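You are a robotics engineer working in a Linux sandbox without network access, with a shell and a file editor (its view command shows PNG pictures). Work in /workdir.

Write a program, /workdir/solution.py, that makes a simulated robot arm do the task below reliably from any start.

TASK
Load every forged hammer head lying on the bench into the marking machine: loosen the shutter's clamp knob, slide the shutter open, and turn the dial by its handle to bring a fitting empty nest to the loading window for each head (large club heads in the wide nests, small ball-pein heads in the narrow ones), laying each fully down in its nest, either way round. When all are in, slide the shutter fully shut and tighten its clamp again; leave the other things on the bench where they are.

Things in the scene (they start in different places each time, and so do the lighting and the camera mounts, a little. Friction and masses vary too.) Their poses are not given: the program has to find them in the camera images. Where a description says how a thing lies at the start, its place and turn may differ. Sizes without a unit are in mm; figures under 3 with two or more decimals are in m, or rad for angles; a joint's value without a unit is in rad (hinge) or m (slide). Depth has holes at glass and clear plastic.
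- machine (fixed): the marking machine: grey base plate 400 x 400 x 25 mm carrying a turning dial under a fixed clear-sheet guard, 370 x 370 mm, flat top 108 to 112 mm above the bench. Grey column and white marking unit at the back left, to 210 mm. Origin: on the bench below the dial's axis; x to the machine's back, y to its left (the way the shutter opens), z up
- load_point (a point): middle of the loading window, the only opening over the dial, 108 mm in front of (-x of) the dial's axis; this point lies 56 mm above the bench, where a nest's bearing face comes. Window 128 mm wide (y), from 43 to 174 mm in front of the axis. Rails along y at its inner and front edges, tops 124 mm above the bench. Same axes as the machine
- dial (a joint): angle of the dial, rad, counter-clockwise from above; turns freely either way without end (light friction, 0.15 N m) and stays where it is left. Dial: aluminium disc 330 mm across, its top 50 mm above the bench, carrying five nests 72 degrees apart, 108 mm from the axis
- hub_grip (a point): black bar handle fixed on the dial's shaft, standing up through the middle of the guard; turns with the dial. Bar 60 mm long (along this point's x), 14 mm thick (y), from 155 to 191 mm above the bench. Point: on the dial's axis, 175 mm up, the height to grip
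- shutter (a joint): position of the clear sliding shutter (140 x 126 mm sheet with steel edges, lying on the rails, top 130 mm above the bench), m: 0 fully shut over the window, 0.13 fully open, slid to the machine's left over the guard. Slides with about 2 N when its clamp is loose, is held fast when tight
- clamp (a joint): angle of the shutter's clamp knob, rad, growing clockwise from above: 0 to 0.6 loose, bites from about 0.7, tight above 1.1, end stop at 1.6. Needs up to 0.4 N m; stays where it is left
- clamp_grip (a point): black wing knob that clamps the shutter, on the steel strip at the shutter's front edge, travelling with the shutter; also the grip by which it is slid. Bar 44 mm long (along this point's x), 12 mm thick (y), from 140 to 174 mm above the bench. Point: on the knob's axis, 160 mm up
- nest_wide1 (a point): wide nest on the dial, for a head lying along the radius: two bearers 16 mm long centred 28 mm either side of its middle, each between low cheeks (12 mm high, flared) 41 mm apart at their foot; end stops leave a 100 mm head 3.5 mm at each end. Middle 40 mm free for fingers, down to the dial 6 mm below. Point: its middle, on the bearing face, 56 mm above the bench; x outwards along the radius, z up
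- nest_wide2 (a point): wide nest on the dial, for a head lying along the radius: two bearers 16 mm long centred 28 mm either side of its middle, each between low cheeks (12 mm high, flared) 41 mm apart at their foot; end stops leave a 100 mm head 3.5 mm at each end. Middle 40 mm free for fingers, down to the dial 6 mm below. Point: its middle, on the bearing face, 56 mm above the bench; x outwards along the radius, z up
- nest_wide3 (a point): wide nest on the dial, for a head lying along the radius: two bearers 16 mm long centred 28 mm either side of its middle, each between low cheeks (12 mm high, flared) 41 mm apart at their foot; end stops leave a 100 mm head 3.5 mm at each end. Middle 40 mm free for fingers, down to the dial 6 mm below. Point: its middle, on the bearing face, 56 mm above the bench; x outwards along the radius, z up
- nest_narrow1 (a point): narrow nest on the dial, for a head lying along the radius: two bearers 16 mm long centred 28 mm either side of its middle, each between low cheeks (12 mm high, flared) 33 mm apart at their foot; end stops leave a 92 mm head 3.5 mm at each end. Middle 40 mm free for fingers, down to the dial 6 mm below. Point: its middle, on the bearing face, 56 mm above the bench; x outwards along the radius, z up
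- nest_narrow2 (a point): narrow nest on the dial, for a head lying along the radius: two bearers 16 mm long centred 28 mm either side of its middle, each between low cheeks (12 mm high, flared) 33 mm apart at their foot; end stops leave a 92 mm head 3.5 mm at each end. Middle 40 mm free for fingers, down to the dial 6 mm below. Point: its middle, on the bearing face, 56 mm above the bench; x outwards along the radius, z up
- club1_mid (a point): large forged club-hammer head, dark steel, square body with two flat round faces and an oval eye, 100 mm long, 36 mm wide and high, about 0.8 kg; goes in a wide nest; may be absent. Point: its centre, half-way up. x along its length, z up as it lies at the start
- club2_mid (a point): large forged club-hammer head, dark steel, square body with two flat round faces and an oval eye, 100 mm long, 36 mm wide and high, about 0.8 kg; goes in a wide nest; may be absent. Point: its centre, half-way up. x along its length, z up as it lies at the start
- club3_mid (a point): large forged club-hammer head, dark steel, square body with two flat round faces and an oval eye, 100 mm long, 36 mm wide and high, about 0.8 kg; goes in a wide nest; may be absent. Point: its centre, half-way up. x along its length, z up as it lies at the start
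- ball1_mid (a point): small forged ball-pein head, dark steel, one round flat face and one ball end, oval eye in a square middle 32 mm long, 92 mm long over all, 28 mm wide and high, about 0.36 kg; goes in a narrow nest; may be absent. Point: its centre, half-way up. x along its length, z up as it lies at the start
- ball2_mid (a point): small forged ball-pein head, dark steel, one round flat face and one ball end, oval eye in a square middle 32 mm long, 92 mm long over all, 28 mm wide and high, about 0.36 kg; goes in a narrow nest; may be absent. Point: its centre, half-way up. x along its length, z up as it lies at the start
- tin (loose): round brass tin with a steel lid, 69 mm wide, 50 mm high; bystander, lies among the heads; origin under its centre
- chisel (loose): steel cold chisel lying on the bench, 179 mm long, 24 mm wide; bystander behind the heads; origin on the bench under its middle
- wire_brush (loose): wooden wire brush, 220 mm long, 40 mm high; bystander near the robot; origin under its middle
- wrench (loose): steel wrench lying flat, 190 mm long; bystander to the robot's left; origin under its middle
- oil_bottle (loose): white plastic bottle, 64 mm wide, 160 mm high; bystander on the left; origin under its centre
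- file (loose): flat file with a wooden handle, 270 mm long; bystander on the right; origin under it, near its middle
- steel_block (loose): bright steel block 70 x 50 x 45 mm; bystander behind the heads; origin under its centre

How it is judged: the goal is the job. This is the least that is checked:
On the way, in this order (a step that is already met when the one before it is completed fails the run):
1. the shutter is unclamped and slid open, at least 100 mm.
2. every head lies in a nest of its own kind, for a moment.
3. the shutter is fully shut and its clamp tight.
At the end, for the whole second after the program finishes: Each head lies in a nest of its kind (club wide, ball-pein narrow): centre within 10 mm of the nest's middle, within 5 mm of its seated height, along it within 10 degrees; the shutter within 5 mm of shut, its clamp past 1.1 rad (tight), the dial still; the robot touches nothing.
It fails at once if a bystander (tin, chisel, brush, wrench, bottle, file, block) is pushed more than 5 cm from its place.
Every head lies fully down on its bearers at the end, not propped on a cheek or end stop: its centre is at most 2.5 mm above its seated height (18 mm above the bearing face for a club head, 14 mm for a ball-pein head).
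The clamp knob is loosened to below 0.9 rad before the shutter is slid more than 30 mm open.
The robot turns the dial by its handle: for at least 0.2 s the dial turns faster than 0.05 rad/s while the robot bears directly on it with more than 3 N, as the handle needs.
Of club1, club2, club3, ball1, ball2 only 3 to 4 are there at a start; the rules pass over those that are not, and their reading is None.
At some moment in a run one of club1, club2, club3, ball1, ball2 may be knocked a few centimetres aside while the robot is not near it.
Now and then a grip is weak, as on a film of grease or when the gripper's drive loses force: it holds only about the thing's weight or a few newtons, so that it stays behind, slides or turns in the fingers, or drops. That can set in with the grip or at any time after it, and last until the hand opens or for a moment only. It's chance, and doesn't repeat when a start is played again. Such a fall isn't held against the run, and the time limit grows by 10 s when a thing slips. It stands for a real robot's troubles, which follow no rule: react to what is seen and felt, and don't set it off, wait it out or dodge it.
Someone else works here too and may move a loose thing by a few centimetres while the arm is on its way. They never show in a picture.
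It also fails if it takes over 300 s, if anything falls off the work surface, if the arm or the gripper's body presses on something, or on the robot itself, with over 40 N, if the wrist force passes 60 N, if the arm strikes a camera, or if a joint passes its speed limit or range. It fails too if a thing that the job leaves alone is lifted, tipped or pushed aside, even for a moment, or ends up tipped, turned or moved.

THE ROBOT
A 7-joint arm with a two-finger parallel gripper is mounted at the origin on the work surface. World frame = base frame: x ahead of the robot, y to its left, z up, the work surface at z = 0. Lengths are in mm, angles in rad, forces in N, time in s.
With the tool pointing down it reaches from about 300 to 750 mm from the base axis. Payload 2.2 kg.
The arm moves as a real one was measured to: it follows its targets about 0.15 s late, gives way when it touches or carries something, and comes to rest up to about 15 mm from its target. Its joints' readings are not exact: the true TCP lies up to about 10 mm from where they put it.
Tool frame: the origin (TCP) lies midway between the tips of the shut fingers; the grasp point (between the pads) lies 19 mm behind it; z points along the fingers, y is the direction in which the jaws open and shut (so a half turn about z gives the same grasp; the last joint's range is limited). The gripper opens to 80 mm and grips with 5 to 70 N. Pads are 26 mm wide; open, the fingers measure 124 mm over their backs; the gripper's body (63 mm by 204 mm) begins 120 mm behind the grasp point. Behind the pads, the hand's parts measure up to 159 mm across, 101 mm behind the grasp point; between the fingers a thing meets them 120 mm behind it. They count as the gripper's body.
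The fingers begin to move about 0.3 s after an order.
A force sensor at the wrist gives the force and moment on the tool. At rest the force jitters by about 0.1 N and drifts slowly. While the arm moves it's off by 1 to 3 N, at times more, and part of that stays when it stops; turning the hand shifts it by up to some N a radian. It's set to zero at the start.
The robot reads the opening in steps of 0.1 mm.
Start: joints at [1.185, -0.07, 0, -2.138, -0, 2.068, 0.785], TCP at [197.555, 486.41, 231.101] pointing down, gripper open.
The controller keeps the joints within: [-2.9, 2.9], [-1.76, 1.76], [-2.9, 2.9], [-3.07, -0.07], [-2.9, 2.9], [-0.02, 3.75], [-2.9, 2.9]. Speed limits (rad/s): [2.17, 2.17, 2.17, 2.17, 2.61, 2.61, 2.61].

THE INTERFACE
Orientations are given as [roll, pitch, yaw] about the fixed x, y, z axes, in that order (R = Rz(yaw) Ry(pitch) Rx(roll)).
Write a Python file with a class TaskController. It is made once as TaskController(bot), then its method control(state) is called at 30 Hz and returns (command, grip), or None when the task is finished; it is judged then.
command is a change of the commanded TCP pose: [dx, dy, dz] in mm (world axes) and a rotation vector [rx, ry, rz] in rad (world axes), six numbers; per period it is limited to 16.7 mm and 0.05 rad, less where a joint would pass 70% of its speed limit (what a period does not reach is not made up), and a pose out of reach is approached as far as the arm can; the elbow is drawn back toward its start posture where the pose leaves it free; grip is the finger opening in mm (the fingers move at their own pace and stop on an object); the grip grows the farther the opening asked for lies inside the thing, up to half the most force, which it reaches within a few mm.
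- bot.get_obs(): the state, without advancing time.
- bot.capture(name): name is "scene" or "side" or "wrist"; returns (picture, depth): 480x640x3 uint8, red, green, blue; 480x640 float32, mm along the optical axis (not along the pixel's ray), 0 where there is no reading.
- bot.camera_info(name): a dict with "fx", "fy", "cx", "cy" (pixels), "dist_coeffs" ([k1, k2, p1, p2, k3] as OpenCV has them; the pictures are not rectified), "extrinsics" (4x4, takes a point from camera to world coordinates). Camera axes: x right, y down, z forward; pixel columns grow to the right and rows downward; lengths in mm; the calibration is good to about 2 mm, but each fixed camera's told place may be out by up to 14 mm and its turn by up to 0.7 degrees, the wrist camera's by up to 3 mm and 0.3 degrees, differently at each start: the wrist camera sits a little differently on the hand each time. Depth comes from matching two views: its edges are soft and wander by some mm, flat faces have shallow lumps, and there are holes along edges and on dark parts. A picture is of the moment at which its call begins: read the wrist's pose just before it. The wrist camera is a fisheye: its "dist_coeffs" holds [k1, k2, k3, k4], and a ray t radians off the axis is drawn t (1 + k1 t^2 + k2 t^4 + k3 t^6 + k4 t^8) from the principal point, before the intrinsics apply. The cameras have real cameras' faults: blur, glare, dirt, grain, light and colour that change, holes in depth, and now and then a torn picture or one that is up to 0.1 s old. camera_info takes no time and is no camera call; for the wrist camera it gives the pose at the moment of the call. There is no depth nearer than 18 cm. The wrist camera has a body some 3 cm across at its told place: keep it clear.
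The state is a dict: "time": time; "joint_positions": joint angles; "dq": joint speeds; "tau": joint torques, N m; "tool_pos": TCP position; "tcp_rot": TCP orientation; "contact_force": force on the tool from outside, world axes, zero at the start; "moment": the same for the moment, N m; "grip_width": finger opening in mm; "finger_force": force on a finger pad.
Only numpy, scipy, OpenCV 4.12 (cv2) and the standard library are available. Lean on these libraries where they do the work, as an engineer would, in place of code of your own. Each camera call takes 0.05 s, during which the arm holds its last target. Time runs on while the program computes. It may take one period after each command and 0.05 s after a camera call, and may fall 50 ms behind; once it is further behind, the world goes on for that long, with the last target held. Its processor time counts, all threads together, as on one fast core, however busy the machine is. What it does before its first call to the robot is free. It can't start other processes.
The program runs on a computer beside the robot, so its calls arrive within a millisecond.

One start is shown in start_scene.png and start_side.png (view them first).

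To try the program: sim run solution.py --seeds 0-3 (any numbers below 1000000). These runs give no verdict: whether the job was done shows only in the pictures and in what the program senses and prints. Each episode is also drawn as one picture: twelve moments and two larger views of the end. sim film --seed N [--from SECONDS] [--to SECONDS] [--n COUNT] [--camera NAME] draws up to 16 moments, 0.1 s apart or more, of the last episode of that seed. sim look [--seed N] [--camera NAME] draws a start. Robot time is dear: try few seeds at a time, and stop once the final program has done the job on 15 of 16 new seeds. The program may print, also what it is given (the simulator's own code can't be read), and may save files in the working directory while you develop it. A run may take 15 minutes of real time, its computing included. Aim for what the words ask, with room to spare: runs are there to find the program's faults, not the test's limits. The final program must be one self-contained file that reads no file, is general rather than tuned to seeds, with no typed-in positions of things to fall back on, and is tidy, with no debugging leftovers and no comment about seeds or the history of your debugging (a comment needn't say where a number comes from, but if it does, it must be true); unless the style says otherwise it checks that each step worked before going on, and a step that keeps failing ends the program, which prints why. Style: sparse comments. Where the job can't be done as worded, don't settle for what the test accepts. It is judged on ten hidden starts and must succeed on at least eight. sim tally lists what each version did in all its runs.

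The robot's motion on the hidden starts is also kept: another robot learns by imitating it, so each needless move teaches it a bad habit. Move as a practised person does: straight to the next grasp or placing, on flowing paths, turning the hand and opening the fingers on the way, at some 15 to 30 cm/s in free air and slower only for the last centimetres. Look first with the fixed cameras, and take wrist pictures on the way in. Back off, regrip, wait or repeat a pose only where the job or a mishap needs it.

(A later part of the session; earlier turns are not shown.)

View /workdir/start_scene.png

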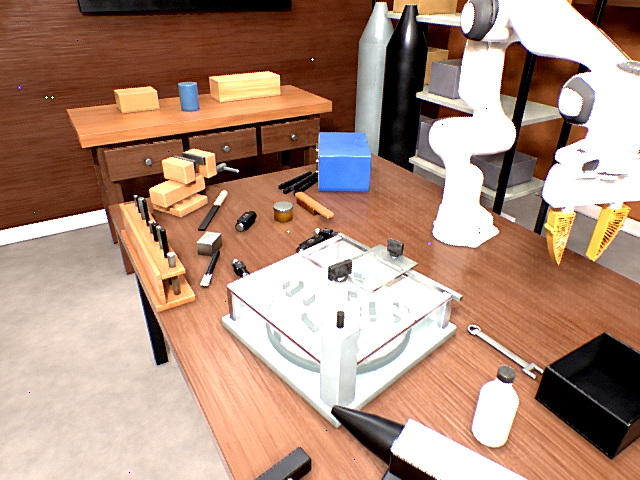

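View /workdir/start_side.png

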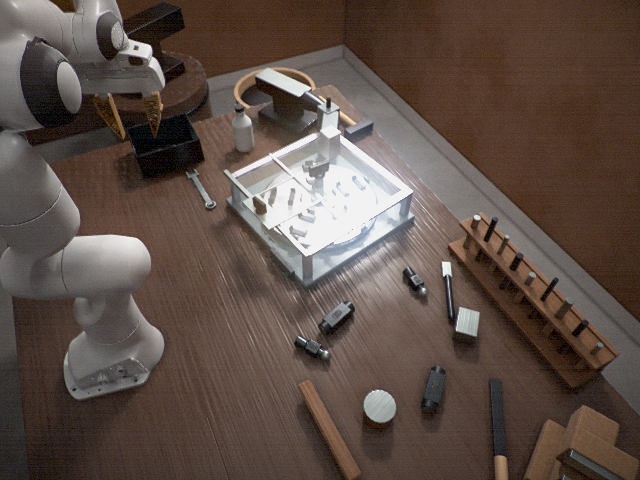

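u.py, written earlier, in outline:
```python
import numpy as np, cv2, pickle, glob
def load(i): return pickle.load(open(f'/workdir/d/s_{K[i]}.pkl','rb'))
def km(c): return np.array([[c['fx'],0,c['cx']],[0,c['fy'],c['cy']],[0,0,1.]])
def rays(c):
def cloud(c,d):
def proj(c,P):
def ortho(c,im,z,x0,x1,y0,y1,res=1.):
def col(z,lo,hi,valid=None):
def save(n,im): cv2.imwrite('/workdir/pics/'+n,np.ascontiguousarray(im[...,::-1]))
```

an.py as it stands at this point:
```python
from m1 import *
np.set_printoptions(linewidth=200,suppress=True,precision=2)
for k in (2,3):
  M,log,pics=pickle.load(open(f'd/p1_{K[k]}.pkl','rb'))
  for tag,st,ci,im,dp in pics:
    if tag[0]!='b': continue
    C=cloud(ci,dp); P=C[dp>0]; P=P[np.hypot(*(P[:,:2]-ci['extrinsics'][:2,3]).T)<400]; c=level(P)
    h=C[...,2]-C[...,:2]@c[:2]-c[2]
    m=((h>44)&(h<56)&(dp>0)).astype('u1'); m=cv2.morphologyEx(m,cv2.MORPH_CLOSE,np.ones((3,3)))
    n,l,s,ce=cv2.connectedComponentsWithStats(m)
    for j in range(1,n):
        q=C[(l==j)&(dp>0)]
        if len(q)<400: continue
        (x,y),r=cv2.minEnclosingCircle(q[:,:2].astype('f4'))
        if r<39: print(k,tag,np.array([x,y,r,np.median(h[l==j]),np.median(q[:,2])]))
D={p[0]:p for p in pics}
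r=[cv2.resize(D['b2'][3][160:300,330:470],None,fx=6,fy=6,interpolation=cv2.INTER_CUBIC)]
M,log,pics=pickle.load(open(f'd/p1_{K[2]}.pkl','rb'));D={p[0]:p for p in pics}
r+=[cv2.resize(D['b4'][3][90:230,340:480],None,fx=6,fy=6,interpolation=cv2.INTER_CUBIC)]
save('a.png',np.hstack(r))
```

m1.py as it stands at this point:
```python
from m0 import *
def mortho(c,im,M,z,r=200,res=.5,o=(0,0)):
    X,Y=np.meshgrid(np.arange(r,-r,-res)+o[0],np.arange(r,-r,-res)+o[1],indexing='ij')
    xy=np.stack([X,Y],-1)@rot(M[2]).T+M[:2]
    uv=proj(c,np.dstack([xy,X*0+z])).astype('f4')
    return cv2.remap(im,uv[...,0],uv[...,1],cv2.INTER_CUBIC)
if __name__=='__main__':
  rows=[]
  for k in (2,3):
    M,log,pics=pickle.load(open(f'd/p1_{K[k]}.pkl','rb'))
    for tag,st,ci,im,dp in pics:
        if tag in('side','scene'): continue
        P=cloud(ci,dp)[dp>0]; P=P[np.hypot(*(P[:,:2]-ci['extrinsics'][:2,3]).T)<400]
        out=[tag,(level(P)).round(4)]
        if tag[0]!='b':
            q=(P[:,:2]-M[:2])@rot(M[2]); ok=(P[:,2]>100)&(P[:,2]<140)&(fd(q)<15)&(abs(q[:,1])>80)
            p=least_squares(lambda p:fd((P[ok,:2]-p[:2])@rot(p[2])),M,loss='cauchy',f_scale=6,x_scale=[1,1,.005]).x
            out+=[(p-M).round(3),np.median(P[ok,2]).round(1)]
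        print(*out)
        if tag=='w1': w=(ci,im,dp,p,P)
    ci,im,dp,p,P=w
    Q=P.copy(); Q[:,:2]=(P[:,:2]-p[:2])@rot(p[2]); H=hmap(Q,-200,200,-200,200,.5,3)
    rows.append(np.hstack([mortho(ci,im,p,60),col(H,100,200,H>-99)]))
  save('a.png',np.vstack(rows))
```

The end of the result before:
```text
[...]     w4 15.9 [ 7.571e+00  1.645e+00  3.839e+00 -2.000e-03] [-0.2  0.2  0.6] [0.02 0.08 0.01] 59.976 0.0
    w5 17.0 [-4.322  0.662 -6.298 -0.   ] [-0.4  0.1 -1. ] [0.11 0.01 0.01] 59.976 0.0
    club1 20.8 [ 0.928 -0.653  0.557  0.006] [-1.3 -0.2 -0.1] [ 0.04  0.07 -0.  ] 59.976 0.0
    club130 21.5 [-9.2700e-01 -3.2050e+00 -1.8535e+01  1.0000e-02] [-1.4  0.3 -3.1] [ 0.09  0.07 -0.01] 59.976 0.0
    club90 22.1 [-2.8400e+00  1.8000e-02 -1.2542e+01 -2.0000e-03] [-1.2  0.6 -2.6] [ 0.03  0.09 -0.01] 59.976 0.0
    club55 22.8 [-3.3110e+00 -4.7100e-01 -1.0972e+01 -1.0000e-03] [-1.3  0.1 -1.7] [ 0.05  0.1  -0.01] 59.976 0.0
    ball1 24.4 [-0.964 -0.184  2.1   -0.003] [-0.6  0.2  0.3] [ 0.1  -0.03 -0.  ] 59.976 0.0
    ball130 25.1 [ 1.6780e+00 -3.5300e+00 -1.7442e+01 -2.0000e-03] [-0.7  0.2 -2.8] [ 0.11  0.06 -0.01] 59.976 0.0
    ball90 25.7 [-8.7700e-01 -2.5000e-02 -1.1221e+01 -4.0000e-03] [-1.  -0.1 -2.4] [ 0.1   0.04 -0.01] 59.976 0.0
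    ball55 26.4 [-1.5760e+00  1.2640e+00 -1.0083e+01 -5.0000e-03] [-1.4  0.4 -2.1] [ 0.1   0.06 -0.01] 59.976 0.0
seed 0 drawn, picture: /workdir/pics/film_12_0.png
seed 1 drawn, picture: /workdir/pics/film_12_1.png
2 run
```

```bash
cd /workdir; cat >> u.py <<'E'
def plot(t,rows,name,W=1900,H=230):
    out=[]; cs=[(200,0,0),(0,150,0),(0,0,220),(0,0,0),(200,120,0),(150,0,150),(0,160,160)]
    for lab,Y,lo,hi in rows:
        im=np.full((H,W,3),255,'u1'); Y=np.asarray(Y).reshape(len(t),-1); fx=lambda t_:(t_-t[0])/(t[-1]-t[0])*W
        for s in range(int(t[0])+1,int(t[-1])+1): cv2.line(im,(int(fx(s)),0),(int(fx(s)),H),(220,)*3); cv2.putText(im,str(s),(int(fx(s)),H-3),0,.4,(90,)*3)
        for v in np.linspace(lo,hi,5): y=int((hi-v)/(hi-lo)*(H-1)); cv2.line(im,(0,y),(W,y),(200,)*3); cv2.putText(im,f'{v:g}',(0,max(y,10)),0,.4,(90,)*3)
        for j in range(Y.shape[1]): cv2.polylines(im,[np.c_[fx(t),np.clip((hi-Y[:,j])/(hi-lo)*H,0,H)].astype('i4')],False,cs[j],1,cv2.LINE_AA)
        cv2.putText(im,lab,(60,15),0,.6,(0,0,0)); out.append(im)
    save(name,np.vstack(out))
E
cat > an.py <<'E'
from u import *
M,log,pics=pickle.load(open(f'd/p2_{K[0]}.pkl','rb'))
t=np.array([l[0]['time'] for l in log]); ref,ex,po,tr,c=[np.array([l[i] for l in log]) for i in range(1,6)]
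sent=np.cumsum(c[:,:3],0)+log[0][0]['tool_pos']
plot(t,[('vel',np.diff(ref[:,:3],axis=0,prepend=ref[:1,:3])*30,-400,400),('po-ex',(po-ex)[:,:3],-20,20),('sent-ref',sent-ref[:,:3],-20,20),('trim',tr[:,:3],-20,20),('yaw',(po-ex)[:,3],-.1,.1),('F',[l[0]['contact_force'] for l in log],-12,12)],'a.png')
E
python3 an.py
```

View /workdir/pics/a.png

```text
Traceback (most recent call last):
  File "/workdir/an.py", line 3, in <module>
    t=np.array([l[0]['time'] for l in log]); ref,ex,po,tr,c=[np.array([l[i] for l in log]) for i in range(1,6)]
                                                             ~~~~~~~~^^^^^^^^^^^^^^^^^^^^^
ValueError: setting an array element with a sequence. The requested array has an inhomogeneous shape after 2 dimensions. The detected shape was (729, 2) + inhomogeneous part.
```

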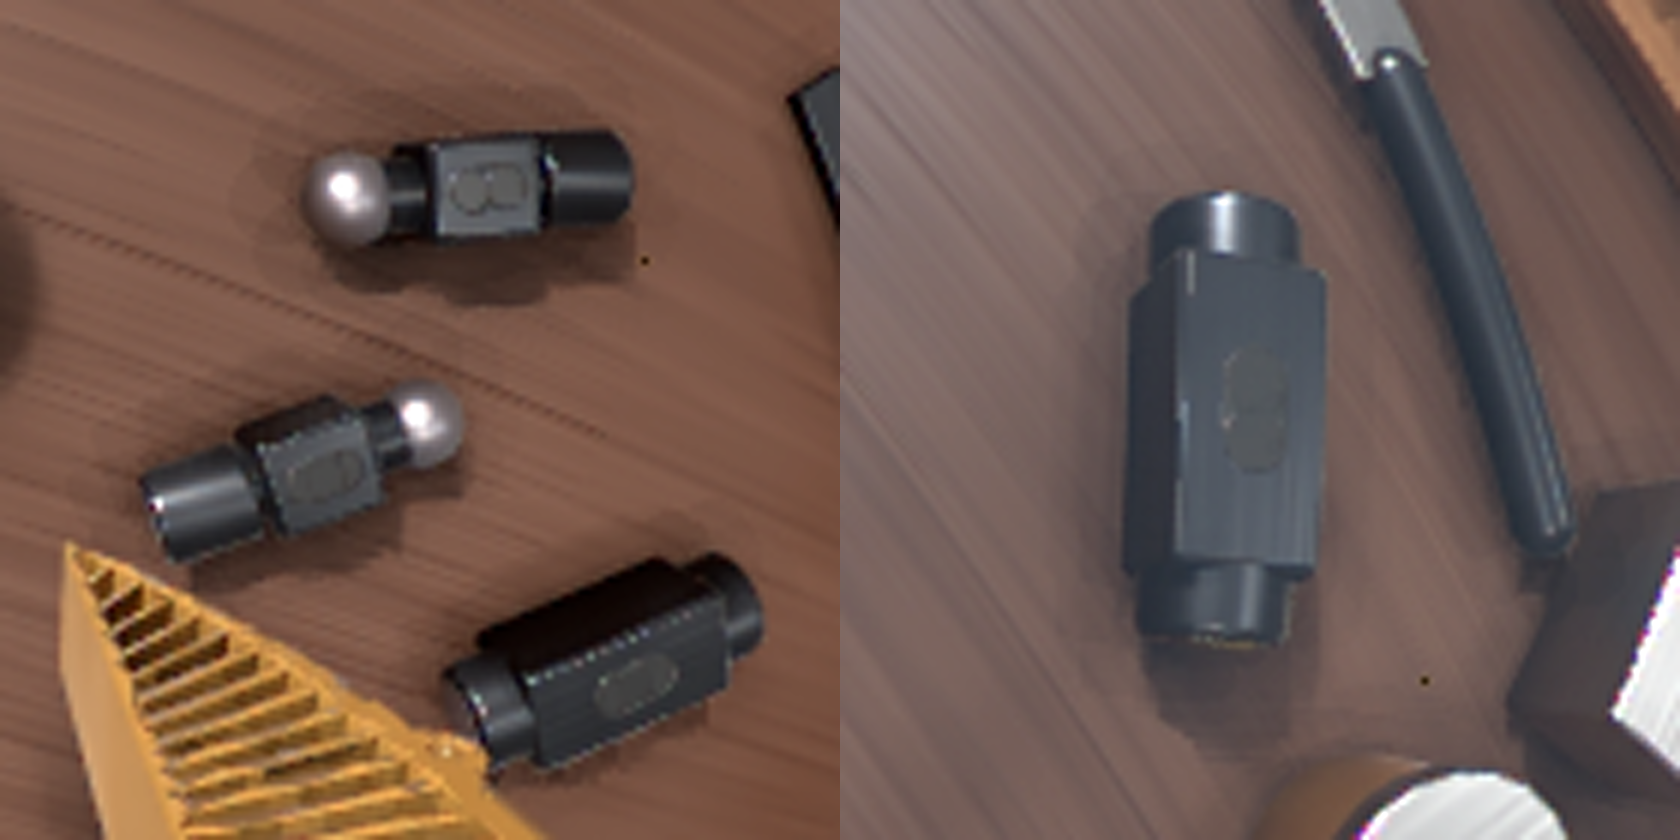

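```bash
cd /workdir; sed -i 's/ref,ex,po,tr,c=\[np.array(\[l\[i\] for l in log\]) for i in range(1,6)\]/ref,ex,po,tr=[np.array([l[i] for l in log]) for i in range(1,5)]; c=np.array([l[5][0] for l in log])/' an.py; python3 an.py
```

View /workdir/pics/a.png

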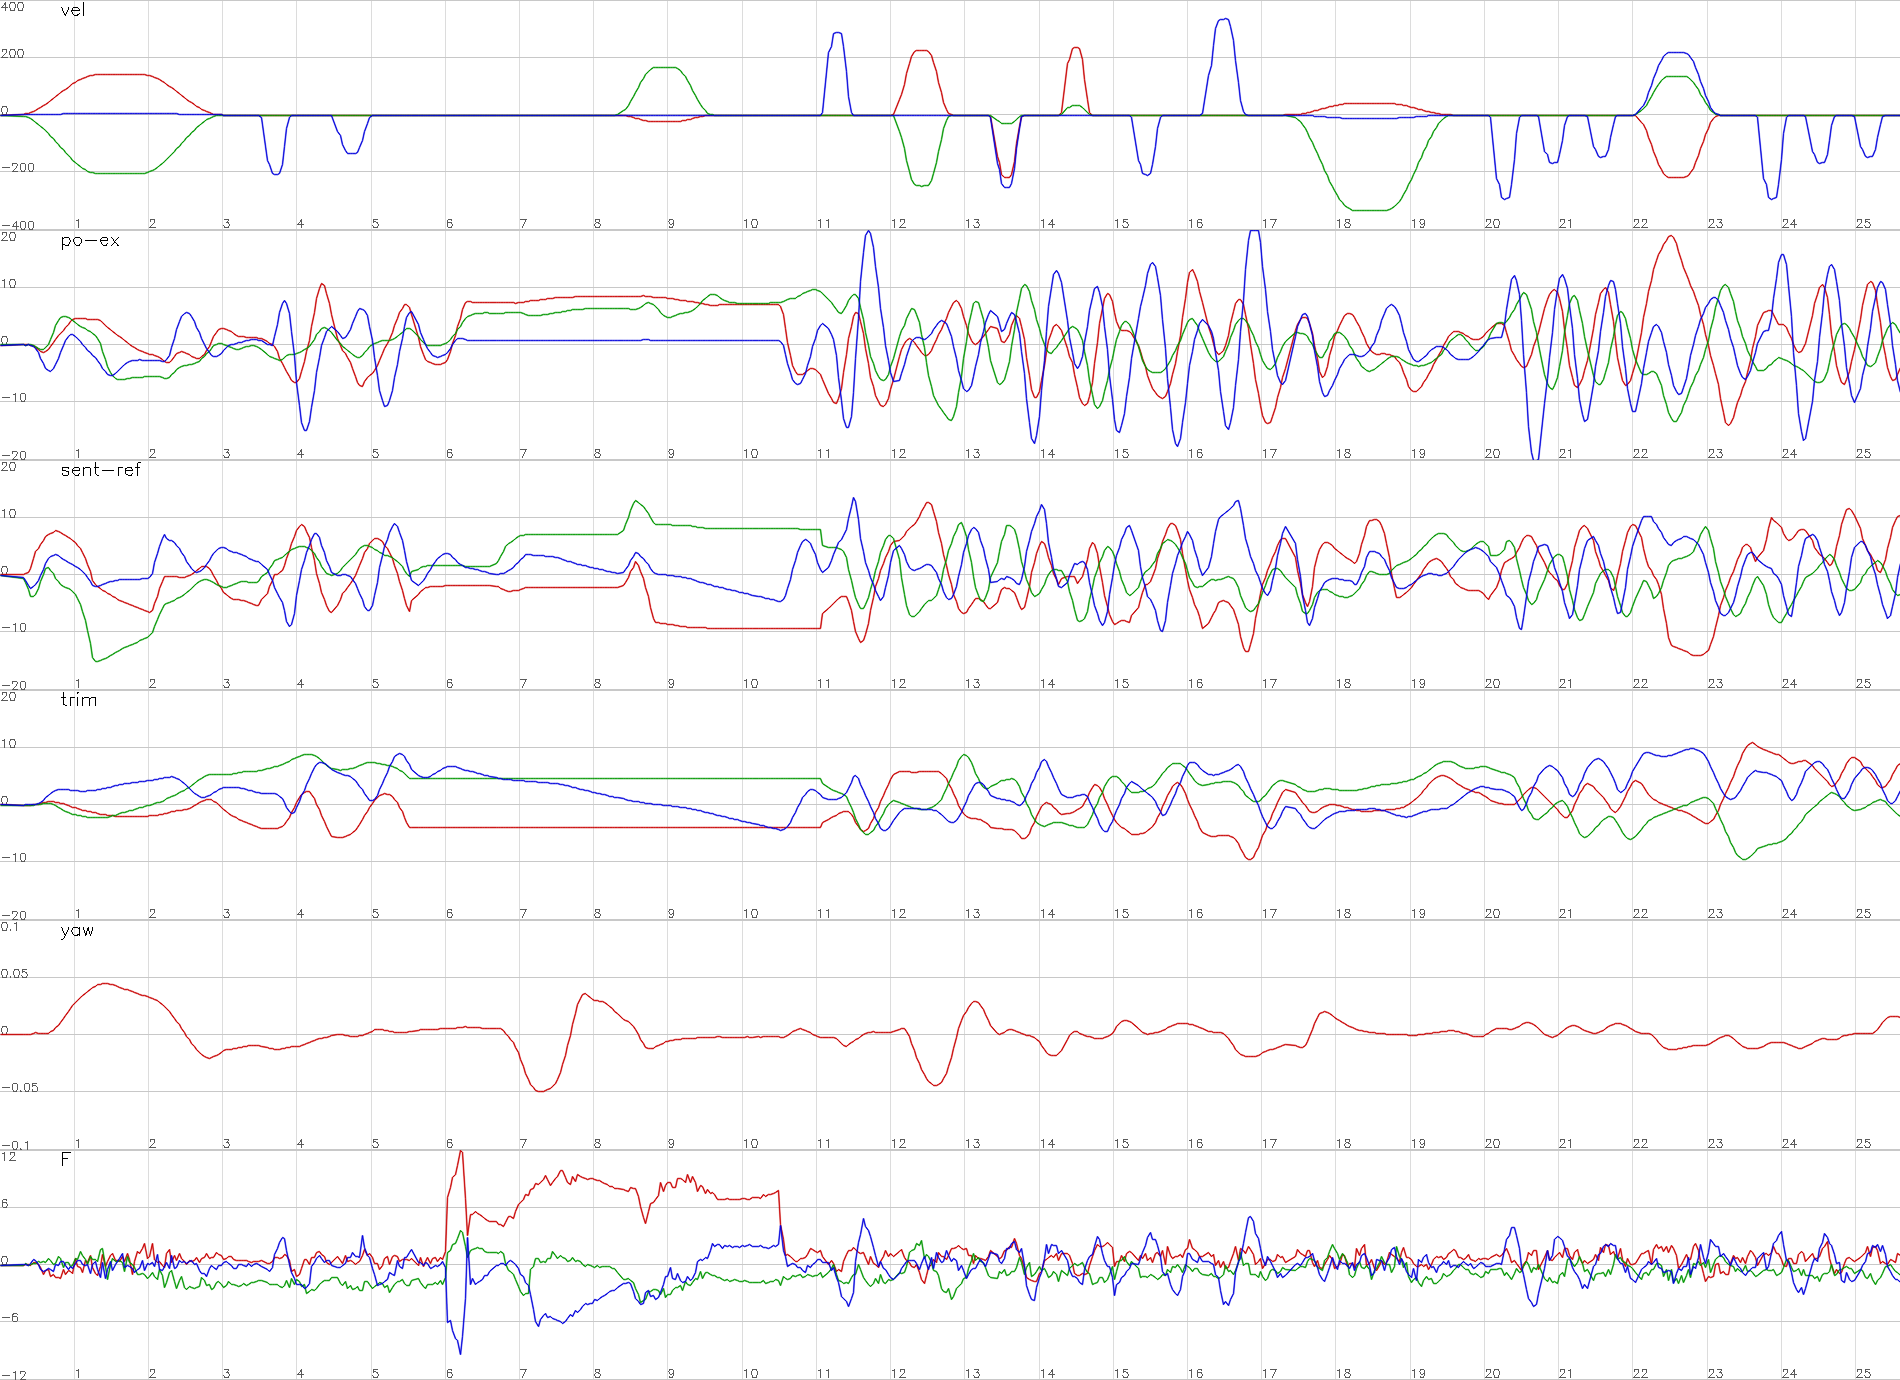

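```bash
cd /workdir; cat > surr.py <<'E'
import numpy as np, pickle
from scipy.spatial.transform import Rotation as Ro
from u import K
DH=[(0,.333,0),(0,0,-1),(0,.316,1),(.0825,0,1),(-.0825,.384,-1),(0,0,1),(.088,0,1)]
MS=[4.97,.647,3.229,3.588,1.226,1.667,1.7]; CM=[(.004,.002,-.048),(-.003,-.029,.003),(.0275,.039,-.0665),(-.053,.104,.0275),(-.012,.041,-.038),(.06,-.014,-.01),(.005,0,.12)]
IN=[.01,.015,.03,.025,.02,.004,.008]
Q0=np.array([1.185,-.07,0,-2.138,0,2.068,.785])
def dyn(q):
    T=np.eye(4); Z=[];O=[];C=[]
    for (a,d,s),t,cm in zip(DH,q,CM):
        ca,sa=(1,0) if s==0 else (0,s); c,n=np.cos(t),np.sin(t)
        T=T@np.array([[c,-n,0,a],[n*ca,c*ca,-sa,-d*sa],[n*sa,c*sa,ca,d*ca],[0,0,0,1]]); Z.append(T[:3,2]);O.append(T[:3,3]);C.append(T[:3,:3]@cm+T[:3,3])
    Z=np.array(Z);O=np.array(O);M=np.zeros((7,7))
    for i in range(7):
        Jv=np.cross(Z[:i+1],C[i]-O[:i+1]); M[:i+1,:i+1]+=MS[i]*Jv@Jv.T+IN[i]*Z[:i+1]@Z[:i+1].T
    jac=lambda L:np.vstack([np.cross(Z,T[:3,3]+L*T[:3,2]-O).T,Z.T])
    return T[:3,3]+.3123*T[:3,2],T[:3,:3]@Ro.from_euler('z',-np.pi/4).as_matrix(),jac(.3123),jac(.107),M
def ik(q,p,R,n=3):
    for _ in range(n):
        pp,RR,J,_,_=dyn(q); q=q+np.linalg.pinv(J)@np.r_[p-pp,Ro.from_matrix(R@RR.T).as_rotvec()]
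    return q
def step(P,q,dq,qd,M,Jf,dt,ext=0):
    Kq,Dq,f,arm=P[:,:7],P[:,7:14],P[:,14:21],P[:,21:28]; I=np.eye(7)
    A,B=Jf[:3].T@Jf[:3],Jf[3:].T@Jf[3:]
    Km=Kq[:,:,None]*I+P[:,28,None,None]*A+P[:,29,None,None]*B
    Dm=Dq[:,:,None]*I+P[:,30,None,None]*A+P[:,31,None,None]*B
    Mm=M+arm[:,:,None]*I
    rhs=(Mm@dq[...,None])+dt*(Km@(qd-q)[...,None])+dt*np.reshape(ext,(1,-1,1)); v=dq
    for _ in range(3): v=np.linalg.solve(Mm+dt*(Dm+(f/np.maximum(abs(v),.001))[:,:,None]*I),rhs)[...,0]
    return q+dt*v,v
P0=np.r_[40,30,50,25,35,25,10,4,6,5,5,3,2,1,.8,.8,.8,.8,.6,.8,.5,[.15]*7,500,15,37,2,.03]
if __name__=='__main__':
    segs=[]
    for k,t0,t1 in ((0,0,5.4),(0,11.3,26),(1,11.2,26)):
        M,log,pics=pickle.load(open(f'd/p2_{K[k]}.pkl','rb'))
        st=log[0][0]; p=st['tool_pos']/1e3+[0,0,.0015]; R=Ro.from_euler('xyz',[np.pi,0,1.185]); S=[]
        for l in log:
            c=l[5][0]; p=p+c[:3]/1e3; R=Ro.from_rotvec(c[3:])*R; q=l[0]['joint_positions']
            if t0<=l[0]['time']<t1: S.append((l[0]['time'],q,l[0]['dq'],ik(q,p,R.as_matrix()),dyn(q)))
        segs.append(S)
    def sim(P):
        out=[]
        for S in segs:
            T=np.array([s[0] for s in S]); QD=np.array([s[3] for s in S]); q=np.tile(S[0][1],(len(P),1)); dq=np.tile(S[0][2],(len(P),1))
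            tk=np.c_[T,T+1/30-1e-4].ravel(); tk=np.maximum.accumulate(tk); Qk=np.stack([np.vstack([QD[:1],QD[:-1]]),QD],1).reshape(-1,7)
            for i in range(len(S)-1):
                n=max(1,round((T[i+1]-T[i])*90)); dt=(T[i+1]-T[i])/n; _,_,J,Jf,M=S[i][4]
                for j in range(n):
                    tt=T[i]+(j+1)*dt-P[:,32]; qd=np.stack([np.interp(tt,tk,Qk[:,a]) for a in range(7)],1)
                    q,dq=step(P,q,dq,qd,M,Jf,dt)
                e=q-S[i+1][1]; N=np.eye(7)-np.linalg.pinv(J)@J; q=q-e@N; dq=dq-(dq-S[i+1][2])@N
                if i>15: out.append(e@J.T*[1e3,1e3,1e3,200,200,200])
        return np.concatenate(out,1)
    x=np.log(P0); lam=30
    for it in range(10):
        r=sim(np.exp(x+np.vstack([np.zeros(33),np.eye(33)*.02]))); Jr=(r[1:]-r[0]).T/.02
        print(it,r[0].reshape(-1,6).std(0).round(2),flush=True)
        H=Jr.T@Jr+lam*np.eye(33); g=Jr.T@r[0]+lam*(x-np.log(P0))
        c=np.array([x-np.clip(np.linalg.solve(H+m*np.eye(33),g),-.7,.7) for m in (0,30,300,3000)]); x=c[(sim(np.exp(c))**2).sum(1).argmin()]
    np.set_printoptions(suppress=True,precision=3); print(np.exp(x)); np.save('d/surr.npy',np.exp(x))
E
time python3 surr.py
python3 -c "
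from m1 import *
rows=[]
for k in (0,1):
  M,log,pics=pickle.load(open(f'd/p2_{K[k]}.pkl','rb'));D={p[0]:p for p in pics}
  rows+=[np.hstack([D[x][3] for x in ('k1','w1','w4')]),np.hstack([D[x][3] for x in ('club130','club55','ball90')])]
save('b.png',np.vstack(rows))
"
```

View /workdir/pics/b.png

```text
0 [2.78 3.11 2.55 1.59 1.53 3.15]
1 [1.26 1.54 1.31 0.99 0.77 0.64]
2 [0.78 0.95 0.55 0.77 0.58 0.52]
3 [0.72 0.96 0.6  0.65 0.52 0.45]
4 [0.7  0.96 0.58 0.64 0.53 0.44]
5 [0.71 0.97 0.6  0.64 0.53 0.44]
6 [0.7  0.97 0.6  0.64 0.53 0.44]
7 [0.7  0.97 0.6  0.64 0.53 0.44]
8 [0.7  0.97 0.61 0.64 0.53 0.44]
9 [0.7  0.98 0.61 0.64 0.53 0.44]
[ 48.425  29.834  80.995  23.247  22.984  25.827  12.522   8.568   6.38
  10.918   5.215   2.718   2.235   1.154   0.443   1.224   0.37    1.039
   0.548   0.877   0.546   0.467   0.326   1.28    0.165   0.142   0.056
   0.04  753.421  14.947  39.574   2.318   0.073]

real	0m8.380s
user	0m8.853s
sys	0m0.104s
```

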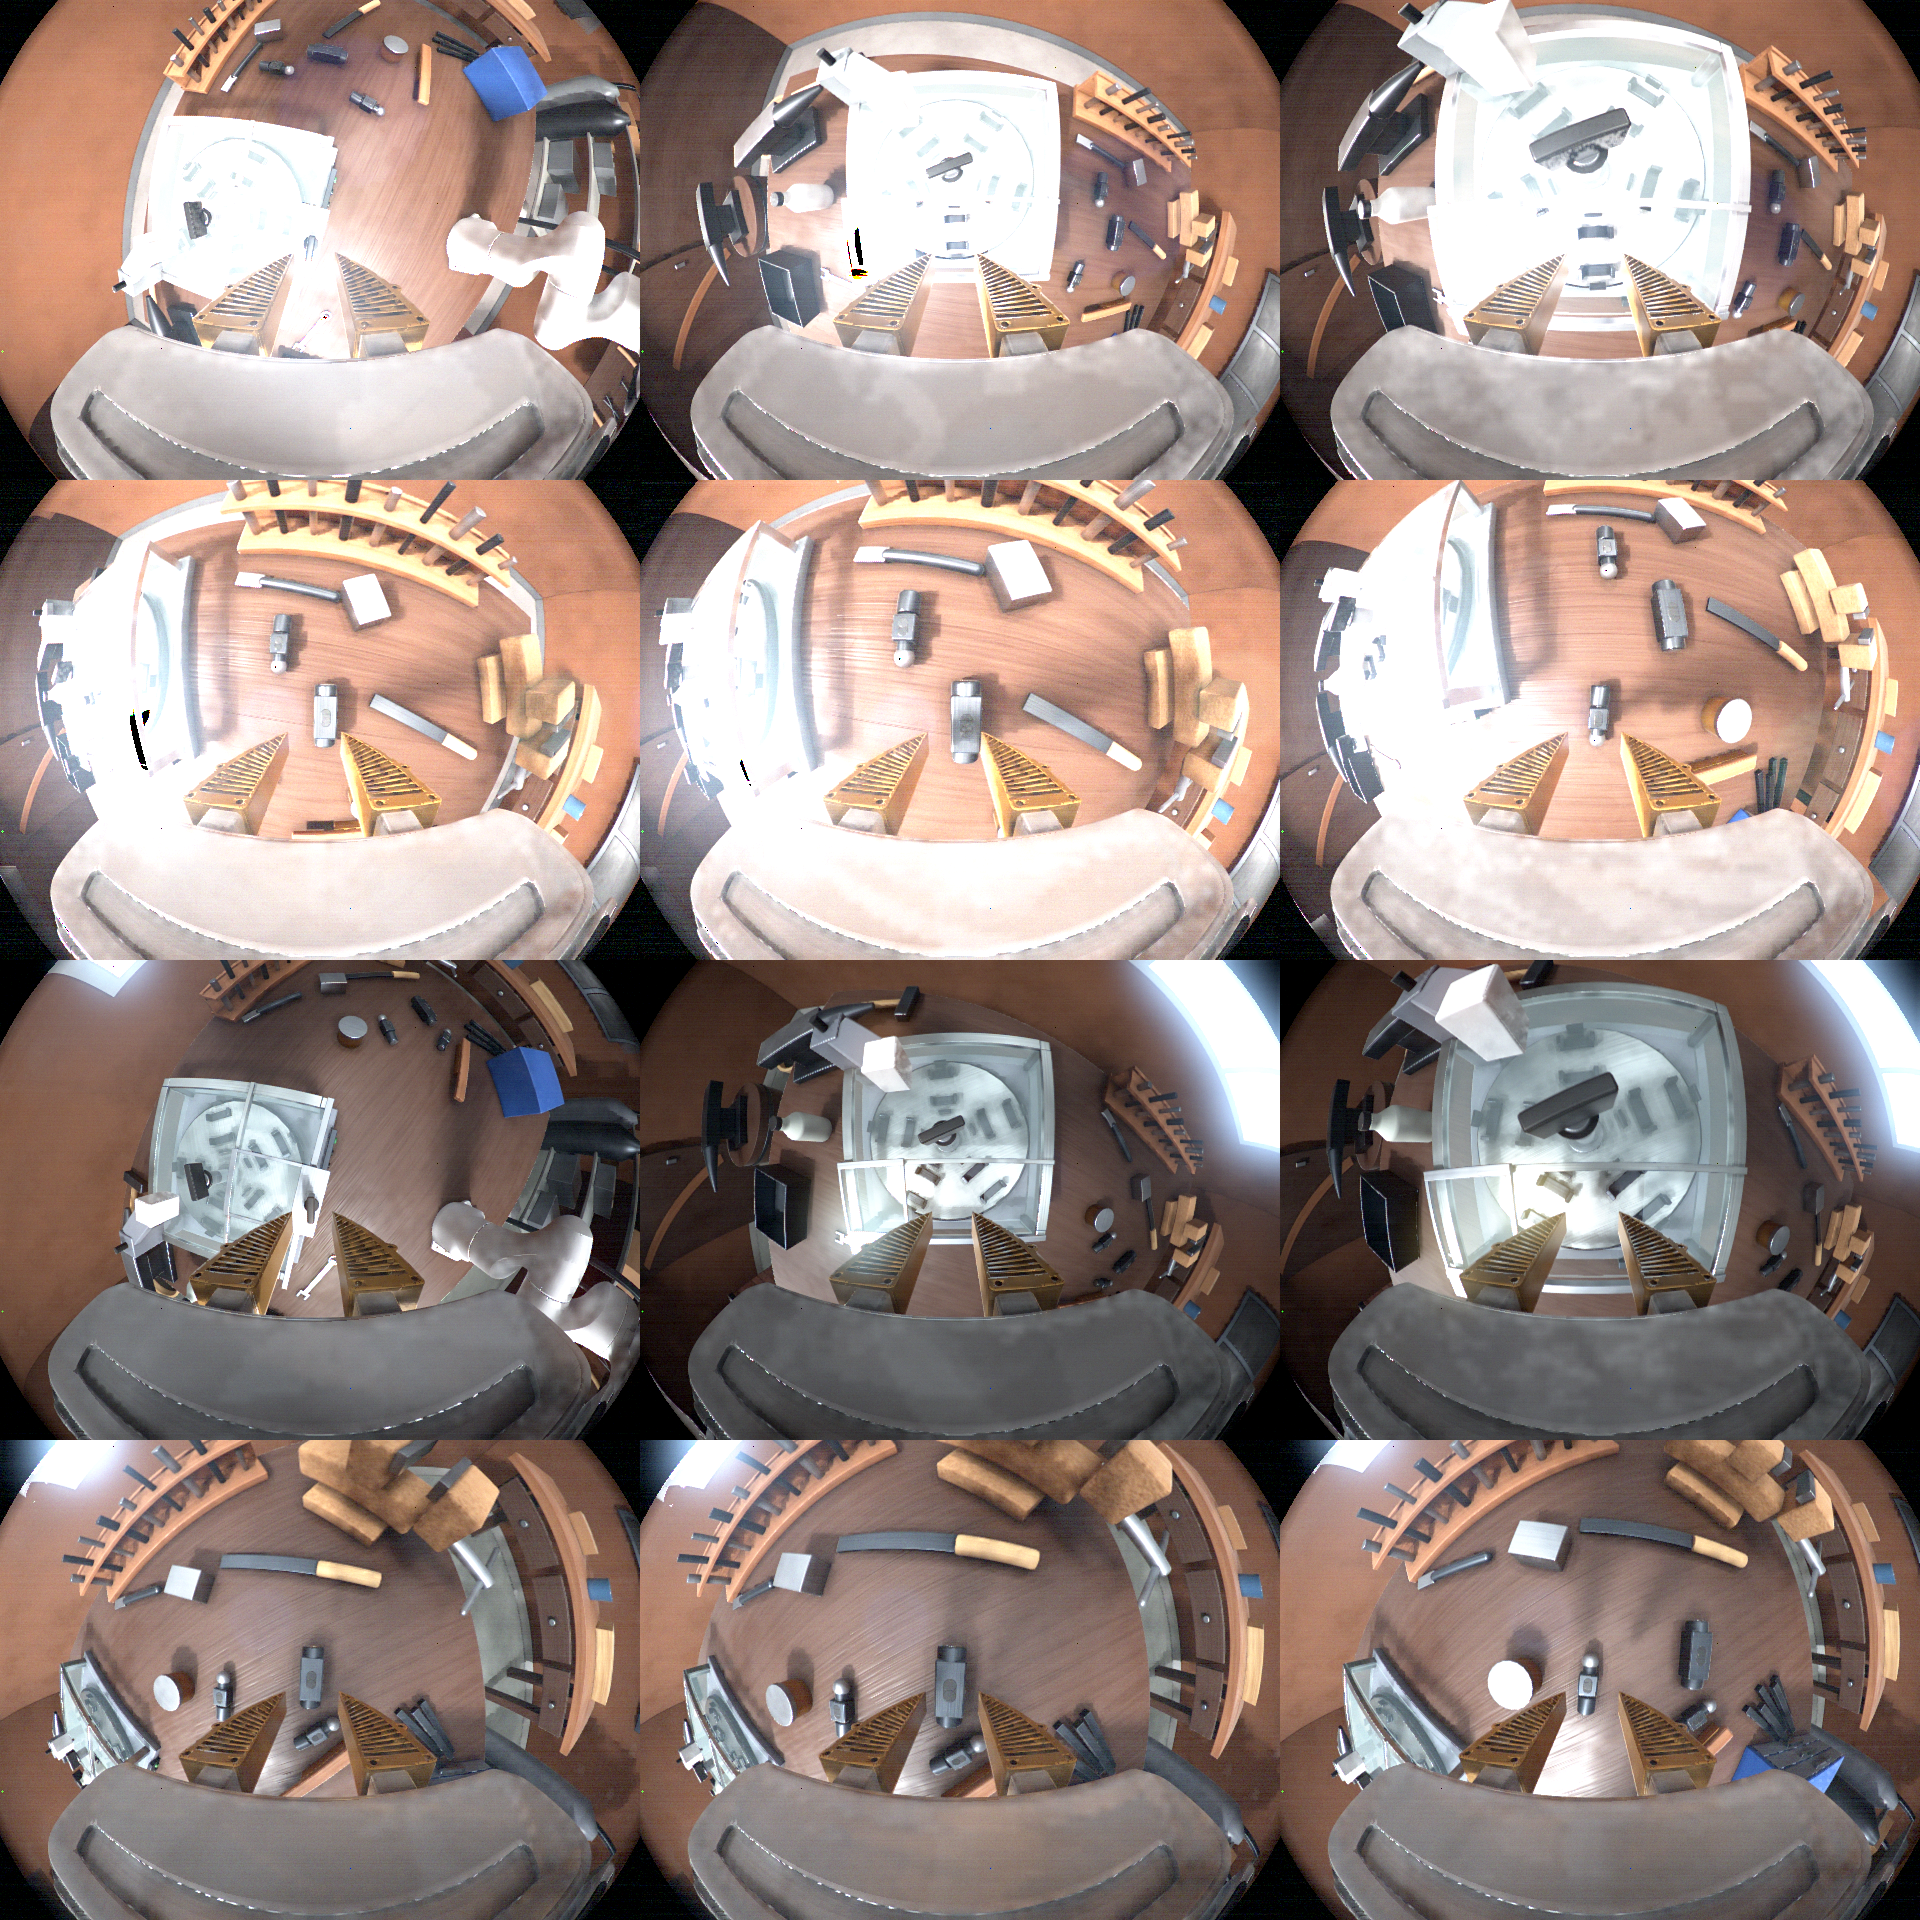

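```bash
cd /workdir; python3 -c "
from m1 import *
rows=[]
for k in (0,1):
  M,log,pics=pickle.load(open(f'd/p2_{K[k]}.pkl','rb'));D={p[0]:p for p in pics}
  def f(x,lo,hi):
    _,st,ci,im,dp=D[x]; C=cloud(ci,dp); P=C[dp>0]; P=P[np.hypot(*(P[:,:2]-ci['extrinsics'][:2,3]).T)<450]; c=level(P); print(x,c.round(4),round(c[:2]@st['tool_pos'][:2]+c[2],1))
    h=C[...,2]-C[...,:2]@c[:2]-c[2]
    return cv2.resize(col(h,lo,hi,dp>0)[150:310,240:400],None,fx=3,fy=3,interpolation=0)
  rows+=[np.hstack([f('k1',100,190),f('w1',40,90),f('w3',40,90),f('w4',40,90)]),np.hstack([f(x,-5,45) for x in ('club130','club55','ball130','ball90')])]
save('b.png',np.vstack(rows))
"
```

View /workdir/pics/b.png

```text
k1 [ 2.6800e-02 -4.0000e-04 -8.0049e+00] 3.5
w1 [ 2.080e-02 -1.900e-03 -6.556e+00] 4.0
w3 [ 2.0300e-02 -1.0000e-03 -6.1014e+00] 4.3
w4 [ 2.3800e-02  8.0000e-04 -7.6015e+00] 5.0
club130 [ 0.0112 -0.017  -5.9543] 5.1
club55 [ 0.0115 -0.0163 -5.897 ] 5.2
ball130 [ 0.0138 -0.0128 -4.2498] 4.0
ball90 [ 0.0137 -0.0118 -4.0308] 4.0
k1 [ 2.3400e-02 -1.0000e-04 -4.9589e+00] 4.5
w1 [ 2.140e-02 -3.400e-03 -4.977e+00] 4.8
w3 [ 2.100e-02 -2.200e-03 -5.005e+00] 4.8
w4 [ 2.0200e-02 -2.2000e-03 -5.2883e+00] 4.2
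club130 [ 4.0000e-03 -2.2600e-02 -6.3533e+00] 5.9
club55 [ 4.6000e-03 -2.1900e-02 -6.4844e+00] 5.7
ball130 [ 0.0111 -0.019  -6.0857] 5.4
ball90 [ 0.0115 -0.0184 -6.1544] 5.2
```

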